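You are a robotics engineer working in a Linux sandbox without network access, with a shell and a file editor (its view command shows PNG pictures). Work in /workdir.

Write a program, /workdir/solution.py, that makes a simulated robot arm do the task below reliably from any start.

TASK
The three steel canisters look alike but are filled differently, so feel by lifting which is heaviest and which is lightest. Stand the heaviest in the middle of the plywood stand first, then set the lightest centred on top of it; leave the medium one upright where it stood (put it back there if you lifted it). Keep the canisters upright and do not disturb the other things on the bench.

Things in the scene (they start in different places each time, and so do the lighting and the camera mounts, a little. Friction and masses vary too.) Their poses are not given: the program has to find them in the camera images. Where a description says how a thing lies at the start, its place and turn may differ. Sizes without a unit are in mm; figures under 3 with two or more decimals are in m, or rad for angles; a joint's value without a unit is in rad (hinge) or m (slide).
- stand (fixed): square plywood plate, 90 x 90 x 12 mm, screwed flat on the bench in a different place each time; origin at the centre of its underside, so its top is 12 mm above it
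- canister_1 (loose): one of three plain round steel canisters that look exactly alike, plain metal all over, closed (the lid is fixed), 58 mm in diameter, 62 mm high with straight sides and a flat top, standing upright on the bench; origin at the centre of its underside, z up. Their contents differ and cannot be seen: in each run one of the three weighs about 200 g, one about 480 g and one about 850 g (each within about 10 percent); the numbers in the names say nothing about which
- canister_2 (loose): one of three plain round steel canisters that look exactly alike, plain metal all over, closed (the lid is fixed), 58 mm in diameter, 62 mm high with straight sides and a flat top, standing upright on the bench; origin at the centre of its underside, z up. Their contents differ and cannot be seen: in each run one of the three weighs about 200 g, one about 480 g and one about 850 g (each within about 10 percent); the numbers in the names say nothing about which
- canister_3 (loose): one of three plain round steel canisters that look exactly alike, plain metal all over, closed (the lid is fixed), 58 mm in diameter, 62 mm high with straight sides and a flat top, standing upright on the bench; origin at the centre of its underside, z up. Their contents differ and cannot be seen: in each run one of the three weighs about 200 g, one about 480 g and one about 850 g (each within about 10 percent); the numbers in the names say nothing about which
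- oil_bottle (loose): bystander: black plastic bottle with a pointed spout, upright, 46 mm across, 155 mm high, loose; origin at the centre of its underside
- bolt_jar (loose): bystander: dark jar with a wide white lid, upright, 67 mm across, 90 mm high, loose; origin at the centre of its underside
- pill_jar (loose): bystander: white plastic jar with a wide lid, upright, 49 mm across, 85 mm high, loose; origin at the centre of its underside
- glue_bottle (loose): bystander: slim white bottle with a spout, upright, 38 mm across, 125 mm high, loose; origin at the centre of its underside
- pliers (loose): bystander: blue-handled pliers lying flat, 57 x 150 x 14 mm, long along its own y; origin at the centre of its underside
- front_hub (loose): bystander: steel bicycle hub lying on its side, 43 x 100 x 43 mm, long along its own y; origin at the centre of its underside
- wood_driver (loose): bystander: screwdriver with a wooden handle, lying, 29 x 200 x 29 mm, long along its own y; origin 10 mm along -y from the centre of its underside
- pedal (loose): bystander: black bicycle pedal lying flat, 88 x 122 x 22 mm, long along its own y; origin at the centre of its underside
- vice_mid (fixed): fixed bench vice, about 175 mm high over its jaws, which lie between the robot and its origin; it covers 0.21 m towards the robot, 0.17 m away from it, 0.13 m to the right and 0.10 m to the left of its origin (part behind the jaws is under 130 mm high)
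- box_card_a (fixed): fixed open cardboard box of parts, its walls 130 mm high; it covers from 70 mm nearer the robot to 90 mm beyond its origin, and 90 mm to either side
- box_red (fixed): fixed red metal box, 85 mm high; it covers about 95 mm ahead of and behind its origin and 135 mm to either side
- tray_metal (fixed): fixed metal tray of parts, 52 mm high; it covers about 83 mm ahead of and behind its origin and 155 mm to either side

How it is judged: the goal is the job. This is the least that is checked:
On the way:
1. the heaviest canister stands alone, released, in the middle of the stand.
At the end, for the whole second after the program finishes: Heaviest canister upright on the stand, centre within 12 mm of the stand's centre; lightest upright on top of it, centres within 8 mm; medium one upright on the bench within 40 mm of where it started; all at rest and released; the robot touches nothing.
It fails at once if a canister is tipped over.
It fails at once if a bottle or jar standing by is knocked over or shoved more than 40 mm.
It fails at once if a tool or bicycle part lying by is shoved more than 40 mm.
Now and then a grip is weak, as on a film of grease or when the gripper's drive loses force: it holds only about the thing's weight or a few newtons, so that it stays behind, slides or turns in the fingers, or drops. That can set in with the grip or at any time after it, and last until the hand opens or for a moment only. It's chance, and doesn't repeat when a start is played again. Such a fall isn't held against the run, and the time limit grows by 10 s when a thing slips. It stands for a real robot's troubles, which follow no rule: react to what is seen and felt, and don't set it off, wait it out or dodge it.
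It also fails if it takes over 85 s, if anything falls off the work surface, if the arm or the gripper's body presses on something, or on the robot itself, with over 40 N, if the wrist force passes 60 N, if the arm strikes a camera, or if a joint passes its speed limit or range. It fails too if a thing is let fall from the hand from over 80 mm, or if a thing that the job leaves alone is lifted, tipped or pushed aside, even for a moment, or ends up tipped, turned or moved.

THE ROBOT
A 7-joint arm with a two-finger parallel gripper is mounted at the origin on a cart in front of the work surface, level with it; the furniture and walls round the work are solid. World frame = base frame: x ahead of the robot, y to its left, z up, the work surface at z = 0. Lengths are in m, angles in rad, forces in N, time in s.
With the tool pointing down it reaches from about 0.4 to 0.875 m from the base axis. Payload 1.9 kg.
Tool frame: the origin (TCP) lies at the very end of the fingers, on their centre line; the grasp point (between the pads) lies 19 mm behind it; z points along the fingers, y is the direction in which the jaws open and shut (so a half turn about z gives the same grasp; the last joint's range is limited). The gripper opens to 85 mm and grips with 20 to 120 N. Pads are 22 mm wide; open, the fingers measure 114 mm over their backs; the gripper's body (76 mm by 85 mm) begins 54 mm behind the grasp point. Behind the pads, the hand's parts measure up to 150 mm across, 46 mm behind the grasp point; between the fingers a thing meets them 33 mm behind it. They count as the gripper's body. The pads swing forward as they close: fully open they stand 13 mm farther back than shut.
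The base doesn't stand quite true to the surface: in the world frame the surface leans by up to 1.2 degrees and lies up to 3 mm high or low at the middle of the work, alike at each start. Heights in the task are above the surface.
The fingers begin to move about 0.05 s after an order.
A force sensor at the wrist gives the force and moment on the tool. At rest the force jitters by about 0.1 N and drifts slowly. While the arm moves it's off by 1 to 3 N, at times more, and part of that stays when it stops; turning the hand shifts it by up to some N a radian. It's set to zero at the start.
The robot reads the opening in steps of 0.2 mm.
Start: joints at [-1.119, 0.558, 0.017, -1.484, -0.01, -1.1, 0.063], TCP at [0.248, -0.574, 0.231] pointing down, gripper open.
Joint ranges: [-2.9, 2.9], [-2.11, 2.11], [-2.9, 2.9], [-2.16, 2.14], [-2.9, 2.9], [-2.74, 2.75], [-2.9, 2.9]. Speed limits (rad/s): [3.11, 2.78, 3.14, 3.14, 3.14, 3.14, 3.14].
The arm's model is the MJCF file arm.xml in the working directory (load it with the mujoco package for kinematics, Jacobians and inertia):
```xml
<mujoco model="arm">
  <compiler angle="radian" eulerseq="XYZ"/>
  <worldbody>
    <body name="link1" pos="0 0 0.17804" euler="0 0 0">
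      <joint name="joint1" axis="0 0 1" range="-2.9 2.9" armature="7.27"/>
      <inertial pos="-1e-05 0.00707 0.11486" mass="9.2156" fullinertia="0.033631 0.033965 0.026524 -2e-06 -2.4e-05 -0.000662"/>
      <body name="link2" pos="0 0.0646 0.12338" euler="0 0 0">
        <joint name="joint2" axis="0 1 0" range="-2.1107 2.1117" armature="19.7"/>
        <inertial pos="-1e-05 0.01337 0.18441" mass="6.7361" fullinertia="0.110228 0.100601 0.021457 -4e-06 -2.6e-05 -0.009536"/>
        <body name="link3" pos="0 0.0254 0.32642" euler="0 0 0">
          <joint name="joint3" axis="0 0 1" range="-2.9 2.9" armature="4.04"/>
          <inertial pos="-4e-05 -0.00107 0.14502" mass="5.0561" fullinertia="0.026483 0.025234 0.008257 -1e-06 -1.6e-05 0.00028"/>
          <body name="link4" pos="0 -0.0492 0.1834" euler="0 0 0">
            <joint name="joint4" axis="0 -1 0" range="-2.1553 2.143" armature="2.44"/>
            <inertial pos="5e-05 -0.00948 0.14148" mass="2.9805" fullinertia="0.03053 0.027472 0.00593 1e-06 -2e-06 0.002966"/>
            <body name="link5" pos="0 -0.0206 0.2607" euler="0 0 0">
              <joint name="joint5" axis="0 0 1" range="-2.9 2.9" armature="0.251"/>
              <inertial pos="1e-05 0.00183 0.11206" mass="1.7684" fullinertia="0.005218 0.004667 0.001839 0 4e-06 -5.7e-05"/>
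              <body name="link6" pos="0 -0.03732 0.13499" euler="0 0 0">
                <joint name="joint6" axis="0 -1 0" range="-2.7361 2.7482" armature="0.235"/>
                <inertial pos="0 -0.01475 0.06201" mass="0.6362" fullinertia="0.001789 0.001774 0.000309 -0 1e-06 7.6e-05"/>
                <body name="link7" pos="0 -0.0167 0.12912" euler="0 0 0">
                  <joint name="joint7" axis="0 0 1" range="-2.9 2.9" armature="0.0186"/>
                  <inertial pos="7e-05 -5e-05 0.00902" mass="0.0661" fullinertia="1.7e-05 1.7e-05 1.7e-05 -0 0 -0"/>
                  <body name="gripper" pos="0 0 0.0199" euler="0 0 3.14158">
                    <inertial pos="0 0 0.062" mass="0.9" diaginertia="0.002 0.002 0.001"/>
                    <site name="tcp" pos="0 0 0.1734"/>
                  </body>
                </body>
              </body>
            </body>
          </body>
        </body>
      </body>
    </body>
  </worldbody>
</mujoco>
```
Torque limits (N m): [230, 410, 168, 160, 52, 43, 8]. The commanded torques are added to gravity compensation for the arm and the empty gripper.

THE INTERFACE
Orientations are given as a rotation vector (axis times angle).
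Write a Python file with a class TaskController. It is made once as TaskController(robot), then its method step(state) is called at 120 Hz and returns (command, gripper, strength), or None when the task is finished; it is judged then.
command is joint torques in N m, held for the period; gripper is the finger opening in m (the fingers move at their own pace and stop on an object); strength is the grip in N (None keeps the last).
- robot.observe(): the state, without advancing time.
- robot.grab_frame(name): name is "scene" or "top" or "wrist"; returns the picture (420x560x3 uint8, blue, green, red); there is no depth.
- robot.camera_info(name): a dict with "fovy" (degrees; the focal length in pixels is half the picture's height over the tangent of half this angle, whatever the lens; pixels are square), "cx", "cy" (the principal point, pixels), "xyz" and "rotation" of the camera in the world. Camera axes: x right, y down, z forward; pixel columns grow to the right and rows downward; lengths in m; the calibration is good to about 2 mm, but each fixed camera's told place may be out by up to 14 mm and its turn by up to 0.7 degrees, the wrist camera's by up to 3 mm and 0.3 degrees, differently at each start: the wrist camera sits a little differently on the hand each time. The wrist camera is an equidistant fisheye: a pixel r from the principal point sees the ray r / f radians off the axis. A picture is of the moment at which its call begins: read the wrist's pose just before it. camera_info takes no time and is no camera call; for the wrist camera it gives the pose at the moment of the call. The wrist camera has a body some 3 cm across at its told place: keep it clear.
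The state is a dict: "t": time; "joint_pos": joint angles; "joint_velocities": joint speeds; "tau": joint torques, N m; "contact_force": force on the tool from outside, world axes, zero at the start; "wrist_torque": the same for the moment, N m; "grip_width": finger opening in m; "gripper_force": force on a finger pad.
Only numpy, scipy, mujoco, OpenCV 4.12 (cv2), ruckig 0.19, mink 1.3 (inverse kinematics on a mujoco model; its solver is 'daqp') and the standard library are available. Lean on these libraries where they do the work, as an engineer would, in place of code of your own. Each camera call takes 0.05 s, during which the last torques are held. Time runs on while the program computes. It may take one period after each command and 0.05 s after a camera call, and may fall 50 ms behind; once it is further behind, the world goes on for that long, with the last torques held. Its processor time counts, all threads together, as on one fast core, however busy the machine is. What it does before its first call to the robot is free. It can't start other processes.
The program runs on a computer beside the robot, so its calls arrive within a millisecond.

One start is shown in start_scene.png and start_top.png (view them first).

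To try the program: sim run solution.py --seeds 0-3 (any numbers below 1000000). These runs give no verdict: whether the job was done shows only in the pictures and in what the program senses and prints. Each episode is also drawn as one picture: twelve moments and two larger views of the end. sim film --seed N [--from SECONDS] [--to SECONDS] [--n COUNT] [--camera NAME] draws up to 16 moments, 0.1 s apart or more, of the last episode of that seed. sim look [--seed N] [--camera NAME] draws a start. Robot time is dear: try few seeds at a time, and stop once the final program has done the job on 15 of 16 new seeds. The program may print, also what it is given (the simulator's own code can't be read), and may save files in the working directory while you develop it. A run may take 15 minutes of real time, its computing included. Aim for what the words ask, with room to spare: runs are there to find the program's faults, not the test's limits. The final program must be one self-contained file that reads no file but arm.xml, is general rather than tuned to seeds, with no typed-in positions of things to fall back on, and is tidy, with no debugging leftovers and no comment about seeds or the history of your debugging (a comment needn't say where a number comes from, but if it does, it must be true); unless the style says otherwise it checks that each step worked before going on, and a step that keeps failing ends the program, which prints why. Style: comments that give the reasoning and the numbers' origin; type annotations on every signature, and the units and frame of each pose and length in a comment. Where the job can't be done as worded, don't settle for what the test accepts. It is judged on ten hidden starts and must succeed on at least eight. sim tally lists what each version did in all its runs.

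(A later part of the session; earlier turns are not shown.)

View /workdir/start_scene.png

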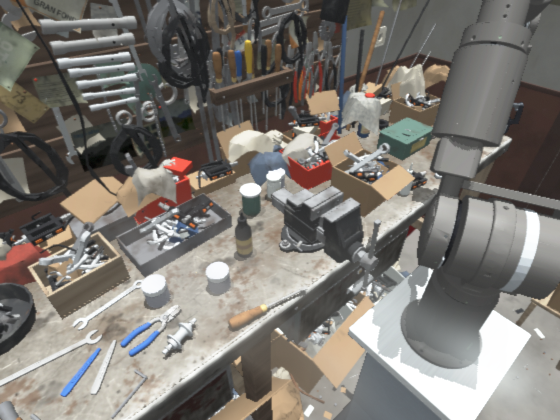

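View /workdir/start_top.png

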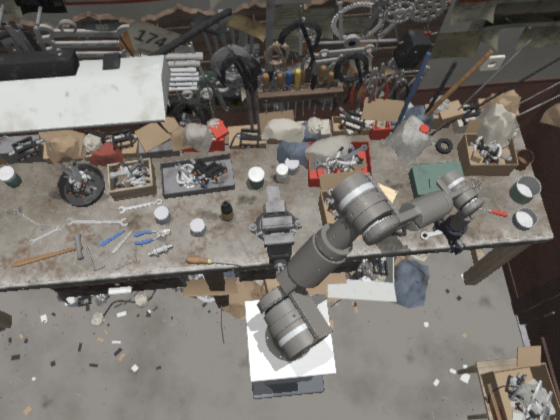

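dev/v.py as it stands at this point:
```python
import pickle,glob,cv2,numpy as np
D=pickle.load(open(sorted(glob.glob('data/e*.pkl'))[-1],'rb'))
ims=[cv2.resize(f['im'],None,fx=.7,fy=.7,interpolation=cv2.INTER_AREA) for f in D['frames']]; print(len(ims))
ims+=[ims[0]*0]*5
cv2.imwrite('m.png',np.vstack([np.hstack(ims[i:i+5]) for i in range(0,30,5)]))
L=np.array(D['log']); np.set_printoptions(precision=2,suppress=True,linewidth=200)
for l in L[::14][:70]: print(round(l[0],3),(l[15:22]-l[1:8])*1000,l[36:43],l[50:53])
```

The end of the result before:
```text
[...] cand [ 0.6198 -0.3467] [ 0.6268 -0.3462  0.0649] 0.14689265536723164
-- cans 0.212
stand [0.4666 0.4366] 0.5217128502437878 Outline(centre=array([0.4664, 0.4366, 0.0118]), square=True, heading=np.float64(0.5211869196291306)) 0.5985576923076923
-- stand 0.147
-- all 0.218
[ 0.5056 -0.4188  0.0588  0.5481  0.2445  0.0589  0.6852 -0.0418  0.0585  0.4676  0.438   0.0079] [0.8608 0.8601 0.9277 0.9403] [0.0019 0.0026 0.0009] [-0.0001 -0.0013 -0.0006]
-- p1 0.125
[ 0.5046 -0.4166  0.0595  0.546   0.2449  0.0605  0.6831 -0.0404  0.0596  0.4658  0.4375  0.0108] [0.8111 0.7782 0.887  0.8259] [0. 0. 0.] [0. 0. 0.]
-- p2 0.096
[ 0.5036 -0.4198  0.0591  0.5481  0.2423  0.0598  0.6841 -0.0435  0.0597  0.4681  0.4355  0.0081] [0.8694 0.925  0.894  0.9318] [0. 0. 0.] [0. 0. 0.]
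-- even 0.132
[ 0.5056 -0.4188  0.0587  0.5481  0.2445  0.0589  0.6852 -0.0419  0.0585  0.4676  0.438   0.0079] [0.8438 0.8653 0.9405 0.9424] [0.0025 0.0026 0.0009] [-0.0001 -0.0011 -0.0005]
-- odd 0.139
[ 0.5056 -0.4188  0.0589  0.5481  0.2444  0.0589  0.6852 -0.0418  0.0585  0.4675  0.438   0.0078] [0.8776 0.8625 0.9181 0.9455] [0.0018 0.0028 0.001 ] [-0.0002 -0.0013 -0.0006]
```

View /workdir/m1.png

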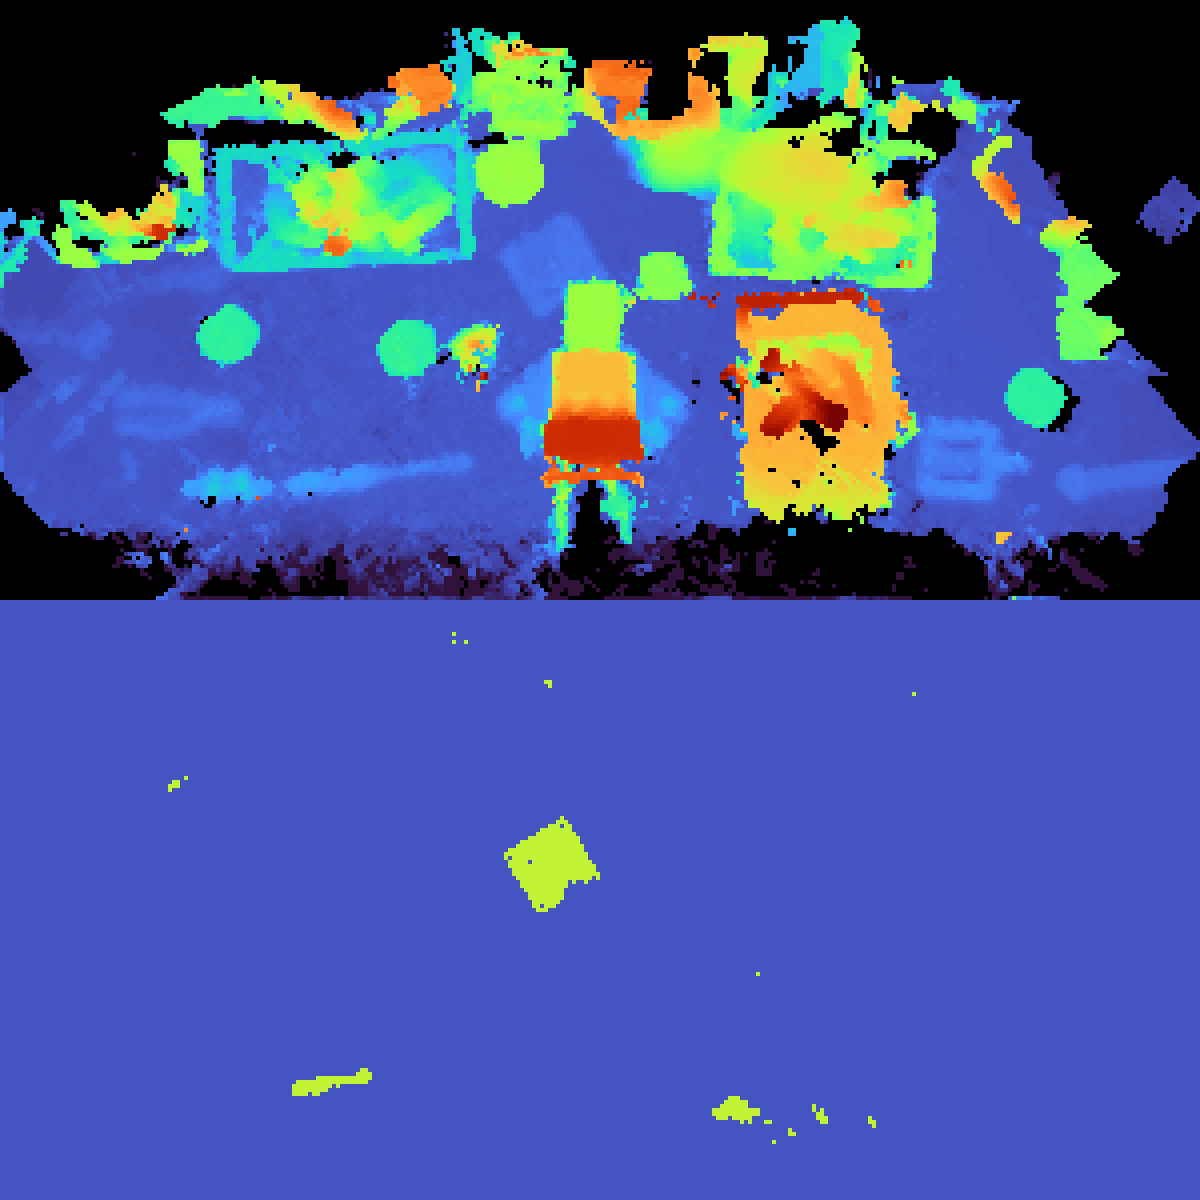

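```bash
cd /workdir; sed -i "/print('cand'/d;/print('stand'/d" dev/p1.py; cat > dev/p2.py <<'EOF'


# ---------------------------------------------------------------------------------- clearance

# The open hand as boxes in the hand frame (m): x from, x to, half width in y, height of the underside.
# From the stated sizes, with a few mm added where only a part of the shape is stated.
HAND_BOXES = np.array([
    [-0.014, 0.014, 0.057, 0.000],  # fingers
    [-0.020, 0.020, 0.075, 0.045],  # linkage
    [-0.043, 0.043, 0.043, 0.073],  # body
    [0.000, 0.085, 0.028, 0.120],   # camera, told at 65 mm along x and 141 mm up
    [-0.060, 0.060, 0.060, 0.165],  # wrist
])
GRIP_HEIGHT = 0.018  # m, TCP over a canister's base: pads at mid height, lid 8 mm short of the palm
SIDE_MARGIN, OVER_MARGIN = 0.015, 0.025  # m kept clear while travelling
MAX_TWIST = 2.4  # rad: half a radian inside joint 7's range


def grip_twist(heights: Array, base: Array, present: float) -> tuple[float, float]:
    """The twist (rad) to grip or release a canister based at base (m) with, and its clearance (m).

    Among twists with room to spare, the one nearest the present twist (rad) wins.
    """
    distance = np.linalg.norm(GRID - base[:2], axis=-1)
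    near = (distance < 0.13) & (heights > base[2] + BARE_HEIGHT)
    twists = np.linspace(-MAX_TWIST, MAX_TWIST, 49)
    offsets = (GRID[near] - base[:2]) @ [1, 1j]
    local = offsets * np.exp(-1j * (twists + np.arctan2(base[1], base[0])))[:, None]
    clearance = np.full(len(twists), 0.04)
    for x_from, x_to, half_width, underside in HAND_BOXES:
        gaps = (np.maximum(np.maximum(x_from - local.real, local.real - x_to), 0) ** 2
                + np.maximum(np.abs(local.imag) - half_width, 0) ** 2
                + np.maximum(base[2] + GRIP_HEIGHT + underside - heights[near], 0) ** 2)
        clearance = np.minimum(clearance, np.sqrt(gaps.min(axis=1, initial=1.0)))
    # The average over neighbouring twists keeps away from the ends of a free sector.
    merit = clearance + ndimage.uniform_filter1d(clearance, 5) - 0.003 * np.abs(twists - present)
    return float(twists[merit.argmax()]), float(clearance[merit.argmax()])


def travel_floor(heights: Array, hang: float | None) -> Array:
    """Lowest TCP height (m) over each cell at any twist; a load reaches hang (m) under the TCP."""
    parts = [(np.hypot(x_to, half_width), underside) for _, x_to, half_width, underside in HAND_BOXES]
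    if hang is not None:
        parts.append((CAN_RADIUS, -hang))
    heights = np.maximum(heights, 0).astype(np.float32)
    return OVER_MARGIN + np.max([cv2.dilate(heights, disc(r + SIDE_MARGIN)) - under for r, under in parts], axis=0)


def bare_bench(heights: Array, radius: float) -> Array:
    """Cells with nothing but bench within radius (m)."""
    return cv2.erode((np.abs(heights) < BARE_HEIGHT).astype(np.uint8), disc(radius)) > 0


def cheapest_route(cost: Array, start: Array, goal: Array) -> Array:
    """Places (n, 2; m) from start to goal (m) with the least integral of a per-cell cost."""
    cost, places = cost[::2, ::2], GRID[::2, ::2]  # 10 mm steps are fine enough
    nodes = np.arange(cost.size).reshape(cost.shape)
    tails, heads, weights = [], [], []
    for di, dj in ((1, 0), (0, 1), (1, 1), (1, -1), (2, 1), (2, -1), (1, 2), (1, -2)):
        tail = nodes[:cost.shape[0] - di, max(-dj, 0):cost.shape[1] - max(dj, 0)].ravel()
        head = tail + di * cost.shape[1] + dj
        tails.append(tail)
        heads.append(head)
        weights.append(np.hypot(di, dj) * (cost.flat[tail] + cost.flat[head]))
    graph = sparse.csr_matrix((np.concatenate(weights), (np.concatenate(tails), np.concatenate(heads))),
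                              shape=(cost.size, cost.size))
    first, last = (nodes[i // 2, j // 2] for i, j in (cell_of(start), cell_of(goal)))
    _, onward = dijkstra(graph, directed=False, indices=last, return_predecessors=True)
    chain = [first]
    while chain[-1] != last:
        chain.append(onward[chain[-1]])
    return np.vstack([start, places.reshape(-1, 2)[chain[1:-1]], goal])


def resample(points: Array, spans: Array, step: float, blur: float) -> Array:
    """A polyline with segments of the given spans, evenly resampled and rounded off; ends kept.

    step and blur (the Gaussian's sigma) are in the unit of the spans.
    """
    knots = np.r_[0, np.cumsum(spans)]
    even = np.linspace(0, knots[-1], max(int(knots[-1] / step), 3) + 1)
    points = np.column_stack([np.interp(even, knots, column) for column in points.T])
    pad = int(4 * blur / step) + 1
    mirrored = np.pad(points, ((pad, pad), (0, 0)), mode="reflect", reflect_type="odd")
    return ndimage.gaussian_filter1d(mirrored, blur / step, axis=0)[pad:-pad]


def plan_travel(heights: Array, start: Array, goal: Array, hang: float | None) -> Array:
    """Stations (n, 4) from over start to over goal (stations: x, y, z in m, twist in rad).

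    The route keeps low. With a load, hanging hang (m) under the TCP, it also keeps over bare bench.
    """
    floor = travel_floor(heights, hang)
    radius = np.linalg.norm(GRID, axis=-1)
    cost = 1 + 100.0 * ((radius < REACH[0]) | (radius > REACH[1] - 0.06))
    if hang is None:
        cost += floor / 0.4
    else:
        cost += floor / 0.1 + 4.0 * ~bare_bench(heights, CAN_RADIUS + 0.01)
    route = cheapest_route(cost, start[:2], goal[:2])
    route = resample(route, np.linalg.norm(np.diff(route, axis=0), axis=1), 0.01, 0.025)
    along = np.r_[0, np.cumsum(np.linalg.norm(np.diff(route, axis=0), axis=1))]
    needed = floor[cell_of(route)]
    needed[[0, -1]] = np.maximum(needed[[0, -1]], [start[2], goal[2]])
    # Each rise is widened by 30 mm, as following the path rounds its corners, and given ramps.
    apart = np.maximum(np.abs(along[:, None] - along) - 0.03, 0)
    level = (needed - (0.25 if hang is None else 0.6) * apart).max(axis=1)
    return np.c_[route, level, np.linspace(start[3], goal[3], len(route))]


# ---------------------------------------------------------------------------------- the arm

# Joint friction, fitted to the torques logged in slow moves: dry (N m) and viscous (N m s/rad).
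DRY_FRICTION = np.array([14.2, 21.4, 10.5, 13.9, 4.3, 2.0, 0.58])
VISCOUS_FRICTION = np.array([14.0, 25.0, 7.0, 10.0, 1.0, 0.9, 0.14])
BANDWIDTH = np.array([30.0, 30.0, 35.0, 35.0, 45.0, 45.0, 45.0])  # rad/s, well under the 120 Hz rate
TORQUE_LIMITS = np.array([230.0, 410.0, 168.0, 160.0, 52.0, 43.0, 8.0])  # N m
JOINT_SPEED = 2.0  # rad/s: about 70 % of the lowest limit
TWIST_SPEED = 1.7  # rad/s
OPEN = 0.085  # m
FIRM_GRIP, FULL_GRIP = 70.0, 120.0  # N
BUMP_FORCE = 20.0  # N of change that no free move causes; a third of the wrist's limit
HAND_TO_TOOL = np.diag([1.0, -1.0, -1.0])


class Arm:
    """Moves the hand, square to the bench, through stations: (x, y, z) of the TCP in m and twist in rad."""

    def __init__(self, robot: Any) -> None:
        self.model = mujoco.MjModel.from_xml_path("arm.xml")
        self.model.opt.gravity[:] = 0  # the robot compensates its own weight
        self.data = mujoco.MjData(self.model)
        self.solver = mink.Configuration(self.model)
        self.reach_task = mink.FrameTask("tcp", "site", position_cost=1.0, orientation_cost=0.3)
        self.elbow_task = mink.PostureTask(self.model, cost=0.1 * np.eye(7)[2])  # joint 3 at 0: elbow up
        self.elbow_task.set_target(np.zeros(7))
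        self.limits = [mink.ConfigurationLimit(self.model)]

        self.robot = robot
        self.state = robot.observe()
        self.bench = Pose(np.eye(3), np.zeros(3))  # in the world frame; set by the survey
        self.mount = Pose(np.eye(3), np.zeros(3))  # true camera frame in the told one
        self.reference = (np.array(self.state["joint_pos"]), np.zeros(7), np.zeros(7))
        self.resting = False
        self.load = 0.0  # N, weight in the hand
        self.opening, self.strength = OPEN, FIRM_GRIP

    @property
    def time(self) -> float:
        return self.state["t"]

    @property
    def force(self) -> Array:
        """Outside force on the hand (N, world axes)."""
        return np.asarray(self.state["contact_force"])

    def hand(self, joints: Array | None = None) -> Pose:
        """The hand frame at these joint angles (rad), by default the measured ones."""
        self.data.qpos[:] = self.state["joint_pos"] if joints is None else joints
        mujoco.mj_kinematics(self.model, self.data)
        tcp = self.data.site("tcp")
        return self.bench.inverse() @ Pose(tcp.xmat.reshape(3, 3) @ HAND_TO_TOOL, tcp.xpos.copy())

    def station(self) -> Array:
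        """The station that the arm has been sent to."""
        hand = self.hand(self.reference[0])
        heading = complex(*hand.rot[:2, 0]) / complex(*hand.pos[:2])
        return np.r_[hand.pos, np.angle(heading)]

    def torques(self) -> Array:
        """Computed-torque tracking of the reference, with friction and the load fed forward."""
        angles, speeds = np.asarray(self.state["joint_pos"]), np.asarray(self.state["joint_velocities"])
        wanted, wanted_speed, wanted_acceleration = self.reference
        error = wanted - angles
        self.data.qpos[:], self.data.qvel[:] = angles, speeds
        self.data.qacc[:] = wanted_acceleration + BANDWIDTH**2 * error + 1.6 * BANDWIDTH * (wanted_speed - speeds)
        mujoco.mj_inverse(self.model, self.data)
        jacobian = np.zeros((3, 7))
        mujoco.mj_jacSite(self.model, self.data, jacobian, None, self.model.site("tcp").id)
        lift = jacobian[2] * self.load
        if self.resting:
            return lift
        # Only 90 % of the dry friction is cancelled, so that the joints come to rest without hunting.
        friction = 0.9 * DRY_FRICTION * np.tanh((wanted_speed + 8 * error) / 0.01) + VISCOUS_FRICTION * wanted_speed
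        return np.clip(self.data.qfrc_inverse + friction + lift, -TORQUE_LIMITS, TORQUE_LIMITS)

    def picture(self) -> View:
        """A wrist picture, its camera in the bench frame."""
        info = self.robot.camera_info("wrist")
        view = View.make(self.robot.grab_frame("wrist"), info)
        view.camera = self.bench.inverse() @ view.camera @ self.mount
        self.state = self.robot.observe()
        return view

    def wait(self, duration: float) -> Steps[None]:
        end = self.time + duration
        while self.time < end:
            yield

    def think(self, work: Callable[[], T]) -> Steps[T]:
        """Do long work with the drives slack: torques are held meanwhile, and friction holds the arm."""
        self.resting = True
        yield
        result = work()
        yield
        self.resting = False
        return result

    def mean_lift(self, duration: float) -> Steps[float]:
        """Upward force on the hand (N), averaged over a duration (s)."""
        readings, end = [], self.time + duration
        while self.time < end:
            yield
            readings.append(self.force[2])
        return float(np.mean(readings))

    def joint_path(self, stations: Array, speed: float) -> CubicSpline:
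        """Joint angles (rad) over the time (s) the way through stations takes at speed (m/s)."""
        stations = np.vstack([self.station(), stations])
        legs = np.diff(stations, axis=0)
        spans = np.maximum(np.linalg.norm(legs[:, :3], axis=1) / speed, np.abs(legs[:, 3]) / TWIST_SPEED) + 1e-6
        stations = resample(stations, spans, 0.06, 0.08)
        path = [self.reference[0]]
        self.solver.update(path[0])
        for *position, twist in stations[1:]:
            heading = twist + np.arctan2(position[1], position[0])
            hand = self.bench @ Pose.from_vector(np.r_[0, 0, heading, position])
            self.reach_task.set_target(
                mink.SE3.from_rotation_and_translation(mink.SO3.from_matrix(hand.rot @ HAND_TO_TOOL), hand.pos))
            for _ in range(20):
                change = mink.solve_ik(self.solver, [self.reach_task, self.elbow_task], 1.0, "daqp",
                                       damping=1e-6, limits=self.limits)
                self.solver.integrate_inplace(change, 1.0)
                if np.abs(change).max() < 0.003:  # rad; the error left is about the square of this
                    break
            if np.linalg.norm(self.reach_task.compute_error(self.solver)) > 0.002:
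                raise Failure(f"the hand cannot reach {np.round(position, 3)}")
            path.append(self.solver.q)
        fastest = np.abs(np.diff(path, axis=0)).max() * (len(path) - 1) / JOINT_SPEED
        return CubicSpline(np.linspace(0, max(spans.sum(), fastest, 0.02), len(path)), path)

    def follow(self, stations: Array, speed: float, acceleration: float = 1.5,
               halt: Callable[[], bool] | None = None) -> Steps[bool]:
        """Move through stations at speed (m/s) and acceleration (m/s^2); False if halt cut it short."""
        path = yield from self.think(lambda: self.joint_path(np.atleast_2d(stations), speed))
        end = path.x[-1]
        pace = ruckig.InputParameter(1)  # progress along the path, in its own time
        pace.target_position = [end]
        pace.max_velocity = [1.0]
        pace.max_acceleration = [min(acceleration / speed, 8.0)]
        pace.max_jerk = [12 * acceleration / speed]
        planner, timing = ruckig.Ruckig(1), ruckig.Trajectory(1)
        planner.calculate(pace, timing)
        began, first_force, halted, bumped = self.time, self.force, False, False
        while True:
            elapsed = self.time - began
            (s,), (rate,), (gain,) = timing.at_time(min(elapsed, timing.duration))
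            s = min(s, end)
            self.reference = (path(s), path(s, 1) * rate, path(s, 2) * rate**2 + path(s, 1) * gain)
            if elapsed >= timing.duration:
                break
            yield
            bumped = bumped or np.linalg.norm(self.force - first_force) > BUMP_FORCE
            if not halted and (bumped or (halt is not None and halt())):
                progress = timing.at_time(min(self.time - began, timing.duration))
                pace.current_position, pace.current_velocity, pace.current_acceleration = progress
                pace.control_interface = ruckig.ControlInterface.Velocity
                pace.max_acceleration, pace.max_jerk = [2.0 / speed], [50.0 / speed]
                planner.calculate(pace, timing)
                began, halted = self.time, True
        self.reference = (self.reference[0], np.zeros(7), np.zeros(7))
        if bumped and halt is None:
            raise Failure(f"the hand ran into something at {np.round(self.station()[:3], 3)}")
        yield from self.wait(0.03)
        return not halted

    def go_to_height(self, height: float, speed: float, acceleration: float = 1.5,
                     halt: Callable[[], bool] | None = None) -> Steps[bool]:
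        """Move the TCP straight up or down to a height (m)."""
        station = self.station()
        if abs(station[2] - height) < 0.001:
            return True
        station[2] = height
        return (yield from self.follow(station, speed, acceleration, halt))

    def set_fingers(self, opening: float) -> Steps[float]:
        """Send the fingers to an opening (m) and return the one (m) at which they stop."""
        self.opening = opening
        yield from self.wait(0.12)  # they start after about 0.05 s
        for _ in range(30):
            before = self.state["grip_width"]
            yield from self.wait(0.06)
            if abs(self.state["grip_width"] - before) < 0.0005:
                break
        return self.state["grip_width"]
EOF
cat > dev/p3.py <<'EOF'


# ---------------------------------------------------------------------------------- the job

SURVEY_HEIGHT = 0.30  # m, of the TCP: well over the clutter, and the camera takes in the bench's depth
SURVEY_SPAN = 1.05  # rad either side of straight ahead; beyond it the bench is out of reach
BASELINE = 0.085  # m between survey pictures
LOOK_GAP = 0.026  # m from the fingertips down to a canister's lid for a close look
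WEIGH_LIFT = 0.012  # m
TRAVEL_SPEED, CARRY_SPEED, TOUCH_SPEED = 0.5, 0.3, 0.015  # m/s
ATTEMPTS = 4


@dataclass(eq=False)
class Canister:
    base: Array  # m, centre of the underside
    kind: str | None = None  # a key of WEIGHTS, once weighed
    weight: float = 0.0  # N


class TaskController:
    def __init__(self, robot: Any) -> None:
        self.arm = Arm(robot)
        self.heights = np.full(GRID_SHAPE, UNSEEN_HEIGHT)  # m, of everything but the canisters
        self.usable = np.ones(1)
        self.canisters: list[Canister] = []
        self.stand = np.zeros(3)  # m, centre of its top
        self.job = self.do_job()

    def step(self, state: dict[str, Any]) -> tuple[Array, float, float] | None:
        self.arm.state = state
        try:
            next(self.job)
        except StopIteration:
            return None
        except Failure as failure:
            self.say(f"giving up: {failure}")
            return None
        return self.arm.torques(), self.arm.opening, self.arm.strength

    def say(self, text: str) -> None:
        print(f"{self.arm.time:5.1f} s: {text}")

    def do_job(self) -> Steps[None]:
        yield from self.survey()
        target = self.stand
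        for kind in ("heaviest", "lightest"):
            for _ in range(4):
                known = [c for c in self.canisters if c.kind == kind] or [c for c in self.canisters if c.kind is None]
                can = min(known, key=lambda c: np.linalg.norm(c.base[:2] - self.arm.station()[:2]))
                yield from self.pick(can)
                if can.kind == kind:
                    break
                yield from self.set_down(can, can.base[2])
            twist, room = grip_twist(self.obstacles(can), target, self.arm.station()[3])
            self.say(f"place twist {twist:.2f} room {room:.3f}")
            yield from self.travel(np.r_[target[:2], target[2] + GRIP_HEIGHT + 0.02, twist], can)
            yield from self.set_down(can, target[2])
            self.say(f"{kind} off by {np.round((can.base - target) * 1000, 1)}")
            target = can.base + [0, 0, CAN_HEIGHT]

    # ---- finding things

    def sweep(self, start: float, end: float, radius: float, twist: float) -> Steps[list[View]]:
        """Pictures along an arc about the base, between two bearings (rad) at a radius (m)."""
        bearings = np.linspace(start, end, 40)
        arc = np.c_[radius * np.cos(bearings), radius * np.sin(bearings), np.tile([SURVEY_HEIGHT, twist], (40, 1))]
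        yield from self.arm.follow(arc[0], TRAVEL_SPEED)
        views = [self.arm.picture()]
        last = self.arm.hand().pos
        for _ in self.arm.follow(arc, 0.42):
            yield
            if np.linalg.norm(self.arm.hand().pos - last) > BASELINE:
                last = self.arm.hand().pos
                views.append(self.arm.picture())
        return views

    def survey(self) -> Steps[None]:
        out = yield from self.sweep(-SURVEY_SPAN, SURVEY_SPAN, 0.61, 0.0)
        back = yield from self.sweep(SURVEY_SPAN, -SURVEY_SPAN, 0.56, np.pi / 2)
        yield from self.arm.think(lambda: self.read_survey([out, back]))

    def read_survey(self, sweeps: list[list[View]]) -> None:
        views = [view for sweep in sweeps for view in sweep]
        self.usable = hand_free_pixels(views)
        for view in views:
            view.usable = self.usable
        clouds = [stereo_points(*pair) for sweep in sweeps for pair in zip(sweep, sweep[1:])]
        self.arm.bench = fit_bench(np.vstack([cloud[::20] for cloud in clouds]))
        to_bench = self.arm.bench.inverse()
        for view in views:
            view.camera = to_bench @ view.camera
        heights = fuse_heights([to_bench.apply(cloud) for cloud in clouds])
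        tops, stand = find_canisters(views, heights)[:3], find_stand(views, heights)
        if len(tops) < 3 or stand is None:
            raise Failure(f"found {len(tops)} canisters and {'no' if stand is None else 'the'} stand")
        (*tops, stand), support, self.arm.mount = fit_outlines(views, [*tops, stand], (0.004, 0.002), calibrate=True)
        self.say(f"{[np.round(t.centre, 4) for t in tops]} stand {np.round(stand.centre, 4)} {np.round(support, 2)}")
        self.canisters = [Canister(np.r_[top.centre[:2], 0.0]) for top in tops]
        self.stand = np.r_[stand.centre[:2], STAND_HEIGHT]
        for can in self.canisters:
            own = (np.linalg.norm(GRID - can.base[:2], axis=-1) < CAN_RADIUS + 0.015) & ~(heights > CAN_HEIGHT + 0.012)
            heights[own] = 0.0
        unseen = np.isnan(heights)
        wide = cv2.morphologyEx(unseen.astype(np.uint8), cv2.MORPH_OPEN, disc(0.008)) > 0
        nearest = ndimage.distance_transform_edt(unseen, return_distances=False, return_indices=True)
        self.heights = np.where(wide, UNSEEN_HEIGHT, ndimage.median_filter(heights[tuple(nearest)], 3))

    def obstacles(self, without: Canister | None) -> Array:
        """The height map (m) with the canisters drawn in, but for one."""
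        heights = self.heights.copy()
        for can in self.canisters:
            if can is not without:
                under = np.linalg.norm(GRID - can.base[:2], axis=-1) < CAN_RADIUS + CELL / 2
                heights[under] = np.maximum(heights[under], can.base[2] + CAN_HEIGHT)
        return heights

    def look_at(self, can: Canister) -> bool:
        view = self.arm.picture()
        view.usable = self.usable
        (top,), (support,), _ = fit_outlines([view], [Outline(can.base + [0, 0, CAN_HEIGHT])], (0.008, 0.004, 0.002), 0.001)
        self.say(f"look {np.round((top.centre - can.base) * 1000, 1)} {support:.2f}")
        if support > 0.4:
            can.base = np.r_[top.centre[:2], can.base[2]]
        return support > 0.4

    # ---- handling

    def travel(self, goal: Array, load: Canister | None = None) -> Steps[None]:
        arm = self.arm
        route = yield from arm.think(lambda: plan_travel(self.obstacles(load), arm.station(), goal, GRIP_HEIGHT if load else None))
        speed = CARRY_SPEED if load else TRAVEL_SPEED
        yield from arm.go_to_height(route[0, 2], speed)
        last = arm.time
        for _ in arm.follow(route[1:], speed):
            yield
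            if load and arm.time > last + 0.4:
                arm.picture()
                last = arm.time
        yield from arm.go_to_height(goal[2], speed)

    def pick(self, can: Canister) -> Steps[None]:
        arm = self.arm
        twist, room = grip_twist(self.obstacles(can), can.base, arm.station()[3])
        self.say(f"pick {np.round(can.base, 3)} twist {twist:.2f} room {room:.3f}")
        yield from self.travel(np.r_[can.base[:2], can.base[2] + CAN_HEIGHT + LOOK_GAP, twist])
        self.look_at(can)
        yield from arm.follow([np.r_[can.base[:2], can.base[2] + CAN_HEIGHT + 0.01, twist], np.r_[can.base[:2], can.base[2] + GRIP_HEIGHT, twist]], 0.12)
        yield from arm.wait(0.1)
        empty = yield from arm.mean_lift(0.25)
        width = yield from arm.set_fingers(0.0)
        arm.picture()
        yield from arm.go_to_height(can.base[2] + GRIP_HEIGHT + WEIGH_LIFT, 0.05, 0.4)
        yield from arm.wait(0.15)
        can.weight = empty - (yield from arm.mean_lift(0.3))
        arm.picture()
        can.kind = min(WEIGHTS, key=lambda kind: abs(WEIGHTS[kind] - can.weight))
        arm.load = can.weight
        self.say(f"weight {can.weight:.2f} {can.kind} width {width:.4f} force {arm.state['gripper_force']:.1f}")

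    def set_down(self, can: Canister, level: float) -> Steps[None]:
        arm = self.arm
        yield from arm.go_to_height(level + GRIP_HEIGHT + 0.007, 0.1)
        arm.picture()
        hanging = yield from arm.mean_lift(0.1)
        free = yield from arm.go_to_height(level + GRIP_HEIGHT - 0.006, TOUCH_SPEED, 0.5, lambda: arm.force[2] > hanging + 4)
        self.say(f"touch {not free} at {(arm.hand().pos[2] - level - GRIP_HEIGHT) * 1000:.1f} force {arm.force[2] - hanging:.1f}")
        can.base = np.r_[arm.hand().pos[:2], level]
        arm.load = 0.0
        yield from arm.set_fingers(OPEN)
        yield from arm.go_to_height(level + CAN_HEIGHT + LOOK_GAP, 0.2)
        self.look_at(can)
EOF
cat > dev/rec.py <<'EOF'


# ---- dev recorder
import pickle as _pk, os as _os, time as _tm, traceback as _tb
_TC = TaskController
class _Rob:
    def __init__(s, r): s.r=r; s.frames=[]
    def observe(s): return s.r.observe()
    def camera_info(s,n): s.ci=s.r.camera_info(n); return s.ci
    def grab_frame(s,n):
        st=s.r.observe(); im=s.r.grab_frame(n); s.frames.append(dict(name=n,ci=s.ci,im=im,q=np.array(st['joint_pos']),t=st['t'],w=st['grip_width'])); return im
class TaskController(_TC):
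    def __init__(s, robot):
        s.rob=_Rob(robot); s.log=[]; s.said=[]; super().__init__(s.rob)
    def say(s,t):
        s.said.append((s.arm.time,t)); super().say(t)
    def step(s, st):
        try: out=super().step(st)
        except Exception: _tb.print_exc(); print(_tb.format_exc()); out=None
        a=s.arm
        if out is not None:
            s.log.append(np.r_[st['t'],st['joint_pos'],st['joint_velocities'],*a.reference,out[0],st['tau'],st['contact_force'],st['wrist_torque'],st['grip_width'],st['gripper_force'],a.hand().pos,a.hand(a.reference[0]).pos])
        else:
            n=len(_os.listdir('data')); name=f'data/r{n:03d}_{int(_tm.time()*10)%100000}.pkl'; print(name)
            _pk.dump(dict(frames=s.rob.frames,log=np.array(s.log),said=s.said,heights=s.heights,bench=(a.bench.rot,a.bench.pos),mount=(a.mount.rot,a.mount.pos),usable=s.usable,cans=[c.base for c in s.canisters],stand=s.stand),open(name,'wb'))
        return out
EOF
cat dev/p1.py dev/p2.py dev/p3.py > solution.py; cat solution.py dev/rec.py > dev/run.py
cat > dev/t2.py <<'EOF'
# offline smoke test: kinematic robot replaying a recorded survey
import sys,pickle,glob,time
sys.path.insert(0,'.')
from solution import *
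D=pickle.load(open(sorted(glob.glob('data/e*.pkl'))[int(sys.argv[1])],'rb'))
class R:
    st=dict(t=0.,joint_pos=np.array([-1.119,0.558,0.017,-1.484,-0.01,-1.1,0.063]),joint_velocities=np.zeros(7),contact_force=np.zeros(3),grip_width=.085,gripper_force=0)
    def observe(s): return s.st
    def camera_info(s,n): return D['frames'][0]['ci']
    def grab_frame(s,n): s.st['t']+=.05; return D['frames'][0]['im']
r=R(); c=TaskController(r)
V=[View.make(f['im'],f['ci']) for f in D['frames']]
o=c.read_survey; c.read_survey=lambda s:(print([len(x) for x in s]),o([V[:14],V[14:]]))
c.look_at=lambda can:True
W=iter([2,4.7,8.3,2]); vm=np.zeros(7);am=vm; P=[]
while True:
    t=time.process_time(); out=c.step(r.st); dt=time.process_time()-t
    if out is None: break
    if dt>.06: print('slow',round(dt,2),end='; ')
    r.st['t']+=1/120+dt*(dt>.05); r.st['joint_pos']=c.arm.reference[0]; vm=np.maximum(vm,abs(c.arm.reference[1])); am=np.maximum(am,abs(c.arm.reference[2]))
    if c.arm.opening==0 and r.st['grip_width']>.06: r.st['contact_force']=np.array([0,0,-next(W)])
    if c.arm.opening>0: r.st['contact_force']=np.zeros(3)
    r.st['grip_width']=max(c.arm.opening,.058); P.append(np.r_[c.arm.hand().pos,c.arm.opening])
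print(r.st['t'],vm.round(2),am.round(1))
im=cv2.resize(cv2.applyColorMap(np.clip((c.heights+.02)/.22*255,0,255).astype(np.uint8),cv2.COLORMAP_TURBO)[::-1,::-1],None,fx=4,fy=4,interpolation=0)
for p in P[1300:]:
    i,j=(p[:2]-GRID_ORIGIN)/CELL*4; cv2.circle(im,(int(1200-j),int(600-i)),3 if p[3]==0 else 1,(255,255,255),-1)
cv2.imwrite('m.png',im)
EOF
OMP_NUM_THREADS=1 python3 dev/t2.py 2
```

View /workdir/m.png

```text
[15, 14]
  8.8 s: [array([ 0.5056, -0.4188,  0.0588]), array([0.5481, 0.2445, 0.0589]), array([ 0.6852, -0.0418,  0.0585])] stand [0.4676 0.438  0.0079] [0.86 0.86 0.93 0.94]
slow 2.39;  11.2 s: pick [ 0.506 -0.419  0.   ] twist 2.40 room 0.009
 15.5 s: weight 2.00 lightest width 0.0580 force 0.0
 17.0 s: touch False at -6.0 force 0.0
 17.8 s: pick [ 0.685 -0.042  0.   ] twist 2.40 room 0.000
 22.9 s: weight 4.70 medium width 0.0580 force 0.0
 24.4 s: touch False at -6.0 force 0.0
 25.2 s: pick [0.548 0.244 0.   ] twist 1.60 room 0.012
 29.9 s: weight 8.30 heaviest width 0.0580 force 0.0
 29.9 s: place twist 0.90 room 0.011
 33.9 s: touch False at -6.0 force -0.0
 34.7 s: heaviest off by [-0. -0.  0.]
 34.7 s: pick [ 0.506 -0.419  0.   ] twist -0.70 room 0.011
 40.2 s: weight 2.00 lightest width 0.0580 force 0.0
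 40.2 s: place twist -0.70 room 0.040
 46.5 s: touch False at -6.0 force 0.0
 47.3 s: lightest off by [-0. -0.  0.]
47.29202298899811 [0.98 0.59 0.11 0.8  0.07 0.84 1.69] [2.8 2.4 1.3 3.5 0.8 3.2 5.1]
```

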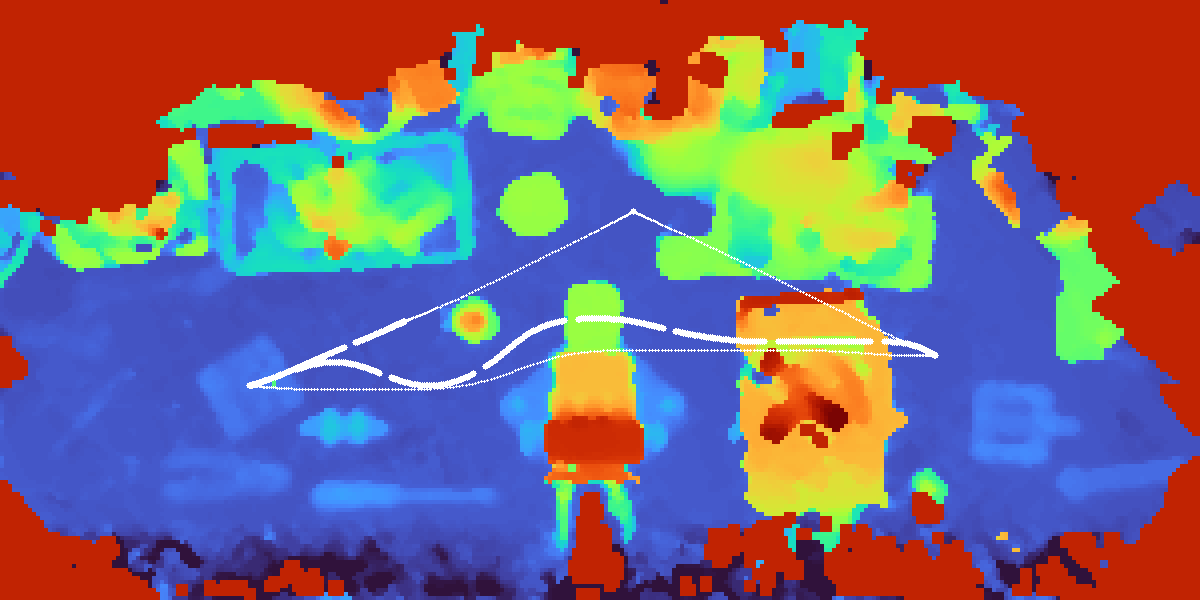

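```bash
cd /workdir; cat >> dev/t2.py <<'EOF'
c2=TaskController(r); V=[View.make(f['im'],f['ci']) for f in D['frames']]; c2.read_survey([V[:14],V[14:]])
np.set_printoptions(linewidth=250)
for b in [x.base for x in c2.canisters[::2]]+[c2.stand]:
    i,j=cell_of(b[:2]); print(b); print((c2.heights[i-15:i+16,j-15:j+16][::-1,::-1]*1000).astype(int))
EOF
OMP_NUM_THREADS=1 python3 dev/t2.py 2 | tail -97
```

```text
 47.2 s: [array([ 0.5056, -0.4188,  0.0588]), array([0.5481, 0.2445, 0.0589]), array([ 0.6852, -0.0418,  0.0585])] stand [0.4676 0.438  0.0079] [0.86 0.86 0.93 0.94]
[ 0.50562192 -0.41881116  0.        ]
[[  3   3   3   3   2   1   1   1   1   2   2   1   1   1   1   2   2   1   1   1   1   1   1   0   0   1   1   1   1   1   1]
 [  1   1   2   1   0   0   0   0   0   0   0   0   1   1   0   0   0   0   0   1   1   1   0   0   0   1   1   1   1   1   1]
 [  1   1   1   1   0   0   0   0   0   0   0   0   1   0   0   0   0   0   0   0   0   0   0   0   0   1   1   1   1   1   1]
 [  1   1   1   1   1   1   1   0   0   0   0   1   1   1   0   0   0   0   0   0   0   0   0   0   0   1   1   1   1   1   1]
 [  2   1   1   1   1   1   1   1   1   1   1   1   1   1   0   0   0   0   0   0   0   0   0   0   0   0   0   1   1   1   1]
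 [  2   2   1   1   1   1   1   1   1   1   1   1   1   0   0   0   0   0   0   0   0   0   0   0   0   0   0   0   1   1   1]
 [ 88   2   1   1   1   1   1   1   1   1   1   1   1   0   0   0   0   0   0   0   0   0   0   0   0   0   0   0   1   1   0]
 [128  88   2   1   1   1   1   1   1   1   1   0   0   0   0   0   0   0   0   0   0   0   0   0   0   0   0   1   1   1   0]
 [128 128   2   2   2   2   2   3   1   1   0   0   0   0   0   0   0   0   0   0   0   0   0   0   0   0   0   1   1   0   0]
 [129 128   3   2   2   2   2   3   3   2   0   0   0   0   0   0   0   0   0   0   0   0   0   1   1   0   0   0   0   0   0]
 [128 128 128   3   2   2   6   6   3   0   0   0   0   0   0   0   0   0   0   0   0   0   0   1   1   0   0   0   0   0   0]
 [128 128 128 125   3   2   6   6   0   0   0   0   0   0   0   0   0   0   0   0   0   0   0   0   1   1   1   1   1   0   0]
 [128 128 128 125   2   2   2   1   0   0   0   0   0   0   0   0   0   0   0   0   0   0   0   0   1   1   1   1   1   1   1]
 [128 128 128 127   1   1   1   0   0   0   0   0   0   0   0   0   0   0   0   0   0   0   0   0   0   1   1   1   1   1   1]
 [128 128 128 127   2   1   1   0   0   0   0   0   0   0   0   0   0   0   0   0   0   0   0   0   0   1   1   1   1   1   1]
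 [128 128 128 128 127   2   1   0   0   0   0   0   0   0   0   0   0   0   0   0   0   0   0   0   0   2   2   1   1   1   1]
 [127 128 128 128 127   2   1   0   0   0   0   0   0   0   0   0   0   0   0   0   0   0   0   0   0   2   2   1   1   1   1]
 [127 128 128 128   2   1   1   0   0   0   0   0   0   0   0   0   0   0   0   0   0   0   0   0   1   2   2   1   1   1   1]
 [127 128 128 128   1   1   1   0   0   0   0   0   0   0   0   0   0   0   0   0   0   0   0   0   0   1   1   1   1   1   1]
 [128 128 128 128 126   1   1   0   0   0   0   0   0   0   0   0   0   0   0   0   0   0   0   0   0   1   1   1   1   1   1]
 [128 128 128 128 126   2   1   2   0   0   0   0   0   0   0   0   0   0   0   0   0   0   0   0   0   1   1   1   1   1   1]
 [128 128 128 127 126  10   2   2   2   0   0   0   0   0   0   0   0   0   0   0   0   0   0   1   2   2   2   2   2   2   2]
 [128 128 128 127 126  10   3   2   2   1   0   0   0   0   0   0   0   0   0   0   0   0   1   1   2   3   4   6   8  10  10]
 [128 129 128 128 125  10   3   2   2   1   1   0   0   0   0   0   0   0   0   0   1   1   1   1   2   4   6  10  13  13  13]
 [129 129 129 128 125   3   2   2   2   1   1   0   0   0   0   0   0   0   0   1   1   1   1   1   2   5  10  13  13  13  13]
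 [129 129 129 128 125   4   2   2   1   1   0   0   0   0   0   0   0   0   1   1   1   1   2   2   2   7  11  13  13  13  12]
 [129 129 129 127 125   5   2   2   1   1   0   0   0   0   0   0   0   1   1   1   1   2   2   2   2   9  12  13  13  12  12]
 [129 129 128 127 125  20   3   2   2   2   1   0   0   0   0   0   0   1   1   1   1   1   2   2   2   9  12  13  13  12  11]
 [129 128 128 128 125  20   3   4   2   2   2   2   0   0   0   0   0   1   1   1   1   0   0   0   2   9  12  13  12  12   9]
 [129 129 128 128 128 127  20  20   4   4   2   2   1   0   0   0   1   1   1   1   0   0   0   0   1   9  13  13  12  12  11]
 [129 129 129 128 128 128 128 128   5   4   2   2   2   0   0   0   1   1   1   0   0   0   0   0   1   9  14  14  14  12  11]]
[ 0.68521985 -0.04183267  0.        ]
[[ 0  0  0  0  0  0  0  0  0  1  6 15 19 31 38 48 50 71 74 80 87 90 92 93 93 94 94 93 91 88 87]
 [ 0  0  1  1  0  0  0  0  0  1  4  6 12 19 36 46 49 70 74 78 85 88 90 92 92 92 92 91 89 87 87]
 [ 1  1  0  0  0  0  0  0  0  0  1  4  6 12 35 41 49 57 74 78 85 87 88 89 89 89 89 89 87 87 87]
 [ 1  1  0  0  0  0  0  0  0  0  0  0  2  6 33 41 53 57 74 78 81 85 87 88 88 89 89 87 87 87 87]
 [ 1  1  0  0  0  0  0  0  0  0  0  0  0  2 31 40 47 57 62 77 80 81 85 86 87 88 86 86 86 87 87]
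 [ 1  1  0  0  1  1  1  0  0  0  0  0  0  2 10 32 41 53 60 68 77 79 81 82 84 85 86 86 86 86 86]
 [ 1  1  1  1  1  1  1  1  0  0  0  0  0  1  5 10 32 46 54 63 72 77 79 81 82 82 82 82 82 82 82]
 [ 2  1  1  1  1  1  1  1  0  0  0  0  0  0  0  0  0  0 46 57 71 72 75 76 77 78 79 79 79 78 77]
 [ 1  1  1  1  1  1  1  1  1  0  0  0  0  0  0  0  0  0  0  0 64 71 72 74 75 76 76 75 75 75 74]
 [ 1  1  1  1  1  1  1  1  0  0  0  0  0  0  0  0  0  0  0  0  0 64 67 69 70 72 72 71 71 71 70]
 [ 1  1  1  1  1  1  1  1  0  0  0  0  0  0  0  0  0  0  0  0  0  0 60 63 64 64 64 63 63 62 57]
 [ 2  1  1  1  1  1  1  1  0  0  0  0  0  0  0  0  0  0  0  0  0  0  0 53 54 54 51 51 53 53 44]
 [ 2  1  0  0  1  2  1  0  0  0  0  0  0  0  0  0  0  0  0  0  0  0  0  0  0  0  0  1  1  2  2]
 [ 2  1  0  1  2  2  2  0  0  0  0  0  0  0  0  0  0  0  0  0  0  0  0  0  0  0  0  0  0  0  0]
 [ 2  2  1  1  1  2  1  0  0  0  0  0  0  0  0  0  0  0  0  0  0  0  0  0  0  0  0  0  0  0  0]
 [ 2  2  1  1  1  1  1  0  0  0  0  0  0  0  0  0  0  0  0  0  0  0  0  0  0  0  1  1  0  0  0]
 [ 2  1  1  1  1  2  1  0  0  0  0  0  0  0  0  0  0  0  0  0  0  0  0  0  0  0  1  1  0  0  0]
 [ 1  1  0  0  1  2  1  0  0  0  0  0  0  0  0  0  0  0  0  0  0  0  0  0  0  1  1  1  0  0  0]
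 [ 1  0  0  0  1  1  1  0  0  0  0  0  0  0  0  0  0  0  0  0  0  0  0  0  3  3  3  1  0  0  0]
 [ 1  0  0  0  0  1  0  0  0  0  0  0  0  0  0  0  0  0  0  0  0  0  0  3 14  3  3  1  0  0  0]
 [ 1  0  0  0  0  0  0  0  0  0  0  0  0  0  0  0  0  0  0  0  0  0  0  3 10  3  2  1  0  0  0]
 [ 1  0  0  0  0  0  0  0  0  0  0  0  0  0  0  0  0  0  0  0  0  0 19 19 14  3  3  1  0  0  0]
 [ 0  0  0  0  0  0  0  0  0  0  0  0  0  0  0  0  0  0  0  0  0 53 54 77 79 80 80 80 80 81 81]
 [ 0  0  0  1  1  0  0  0  0  0  0  0  0  0  0  0  0  0  0  0  1 53 77 80 80 81 82 82 82 82 82]
 [ 0  0  1  1  1  0  0  0  0  0  0  0  0  0  0  0  0  0  0  0  1 54 80 81 81 82 82 82 82 82 82]
 [ 1  0  1  1  1  0  0  0  0  0  0  0  0  0  0  0  0  0  0  0  1 17 81 81 82 82 82 82 82 82 82]
 [ 1  0  1  1  1  0  0  0  0  0  0  0  0  0  0  0  0  0  0  0  1 81 81 82 82 82 82 83 83 83 82]
 [ 1  0  0  1  1  0  0  0  0  0  1  1  1  0  0  0  0  0  0  0  1 81 82 82 82 83 83 83 83 83 82]
 [ 1  0  0  0  0  0  0  0  0  0  1  1  1  0  0  0  0  0  0  0  1 70 82 82 83 83 83 83 83 83 82]
 [ 1  1  0  0  0  0  0  0  0  0  0  0  0  0  0  0  0  0  1  1  1 70 82 82 83 83 83 83 83 83 82]
 [ 1  1  1  1  1  1  0  0  0  0  0  0  0  0  0  0  0  1  1  1  1  3 81 82 83 83 83 83 83 82 82]]
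[0.46758442 0.43799483 0.012     ]
[[ 3  0  0  0  0  0  0  0  0  0  0  0 -1 -1  0  0  0  0  0  0  0  0  0  0  0  0  0  0  0  0  0]
 [ 0  0  0  0  0  0  0  0  0  0  0  0  0  0  0  0  0  0  0  0  0  0  0  0  0  0  0  0  0  0  0]
 [ 0  0  0  0  0  0  0  0  0  0  0  0  0  0  0  0  0  2  3  2  0  0  0  0  0  0  0  0  0  0  0]
 [ 0  0  0  0  0  0  0  0  0  0  0  0  0  0  0  1  3  7  8  7  3  0  0  0  0  0  0  0  0  0  0]
 [ 0  0  0  0  0  0  0  0  0  0  0  0  0  1  2  3  7  9 12 10  8  3  1  0  0  0  0  0  0  0  0]
 [ 0  0  0  0  0  0  0  0  0  0  0  0  1  3  5  7  9 12 12 12 10  8  1  0  0  0  0  0  0  0  0]
 [ 0  0  0  0  0  0  0  0  0  0  1  3  4  7  9  9  9 10 12 12 10  9  8  1  0  0  0  0  0  0  0]
 [ 0  0  0  0  0  0  0  0  1  3  4  7  8  9 10 10  9  9 10 10 10 10  9  6  0  0  0  0  0  0  0]
 [ 0  0  0  0  0  0  0  1  3  5  7  8  9  9 10 10 10  9  9 10 12 13 13  9  1  0  0  0  0  0  0]
 [ 0  0  0  0  0  1  3  5  6  7  8  9  9 10 10 11 10  9  8  8 11 13 13 11  4  1  0  0  0  0  0]
 [ 0  0  0  0  2  8  8  7  7  7  8  9  9  9 10 11 12 11  8  8 11 12 12 11  5  1  0  0  0  0  0]
 [ 0  0  0  5 10 11 11 10  8  8  8  8  8  9 10 11 11 10 10 10 12 11 11 11 11  4  1  0  0  0  0]
 [ 0  0  5 10 13 13 12 11 10  9  8  8  8  9 10 10  9  8 12 13 13 12 11 11 11  7  3  1  0  0  0]
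 [ 0  1  6 11 13 13 12 12 12 10  9  8  8 10 10  9  8  9 12 13 13 13 12 11 11 10  5  2  0  0  0]
 [ 0  1  6 13 14 14 13 12 12 11  9  8  8 10 10  9  9 10 11 12 13 71 13 11 11 10  8  4  1  0  0]
 [ 0  0  3 12 14 14 13 13 12 11  9  8  8  9 10 10  9 10 11 12 12 71 13 11 11 11  9  8  2  0  0]
 [ 0  0  1  6 12 14 13 13 12 10  9  8  8  9 10  9  9 10 11 11 11 12 11 11 11 11 11  9  6  0  0]
 [ 0  0  0  1  8 12 13 12 11 10  9  8  7  7  9  9  9  9 10 11  8  8  9 10 11 11 11 10  7  1  0]
 [ 0  0  0  1  3  9 12 12 11 10  9  8  7  7  7  8  9  9 10 10  8  7  8  9 11 11 11 10  8  1  0]
 [ 0  0  0  0  1  6 11 11 11 11  9  9  7  7  7  7  8  9 10 10  9  7  8  9 12 12 10  9  5  0  0]
 [ 0  0  0  0  1  5  9 11 11 11 11 11  8  7  7  7  7 10 10 10 10  7  7  7  9  9  9  5  1  0  0]
 [ 0  0  0  1  1  1  7 10 11 11 11 11 11  8  6  6  7  8 10 10  9  6  6  6  6  5  2  1  1  0  0]
 [ 0  0  1  1  1  1  2  7 10 11 11 11 11  9  8  6  7  8  9  9  6  6  6  5  4  1  1  1  1  1  1]
 [ 0  1  1  1  1  1  1  7  9 10 11 11 11  9  8  7  7  7  7  6  6  5  2  1  1  1  1  0  1  1 16]
 [ 1  2  1  1  1  1  1  5  8 11 11 11 11 10  9  8  7  6  6  5  4  2  1  1  1  1  1  1  5 24 24]
 [ 1  2  0  0  0  1  1  2  6 11 11 11 11 11 10  8  6  6  2  2  1  0  0  0  1  1  1  5 23 25 25]
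 [ 1  1  0  0  0  1  1  1  2 10 10 10 10 10  9  6  5  2  1  0  0  0  0  0  0  0  1  5 23 25 25]
 [ 1  0  0  0  0  0  1  1  1  6  9 10  9  9  6  5  2  0  0  0  0  0  0  0  0  0  1  2 18 22 23]
 [ 1  0  0  0  0  0  0  1  1  3  6  7  7  4  2  1  0  0  0  0  0  0  0  0  1  0  1  2  3  3  3]
 [ 1  1  1  0  0  0  1  1  3  3  3  5  2  1  1  0  0  0  0  0  0  0  0  0  1  1  1  2  2  3  3]
 [ 2  1  1  1  1  1  1  3  3  3  3  2  1  1  1  1  0  0  0  0  0  0  0  0  0  1  2  2  2  1  1]]
```

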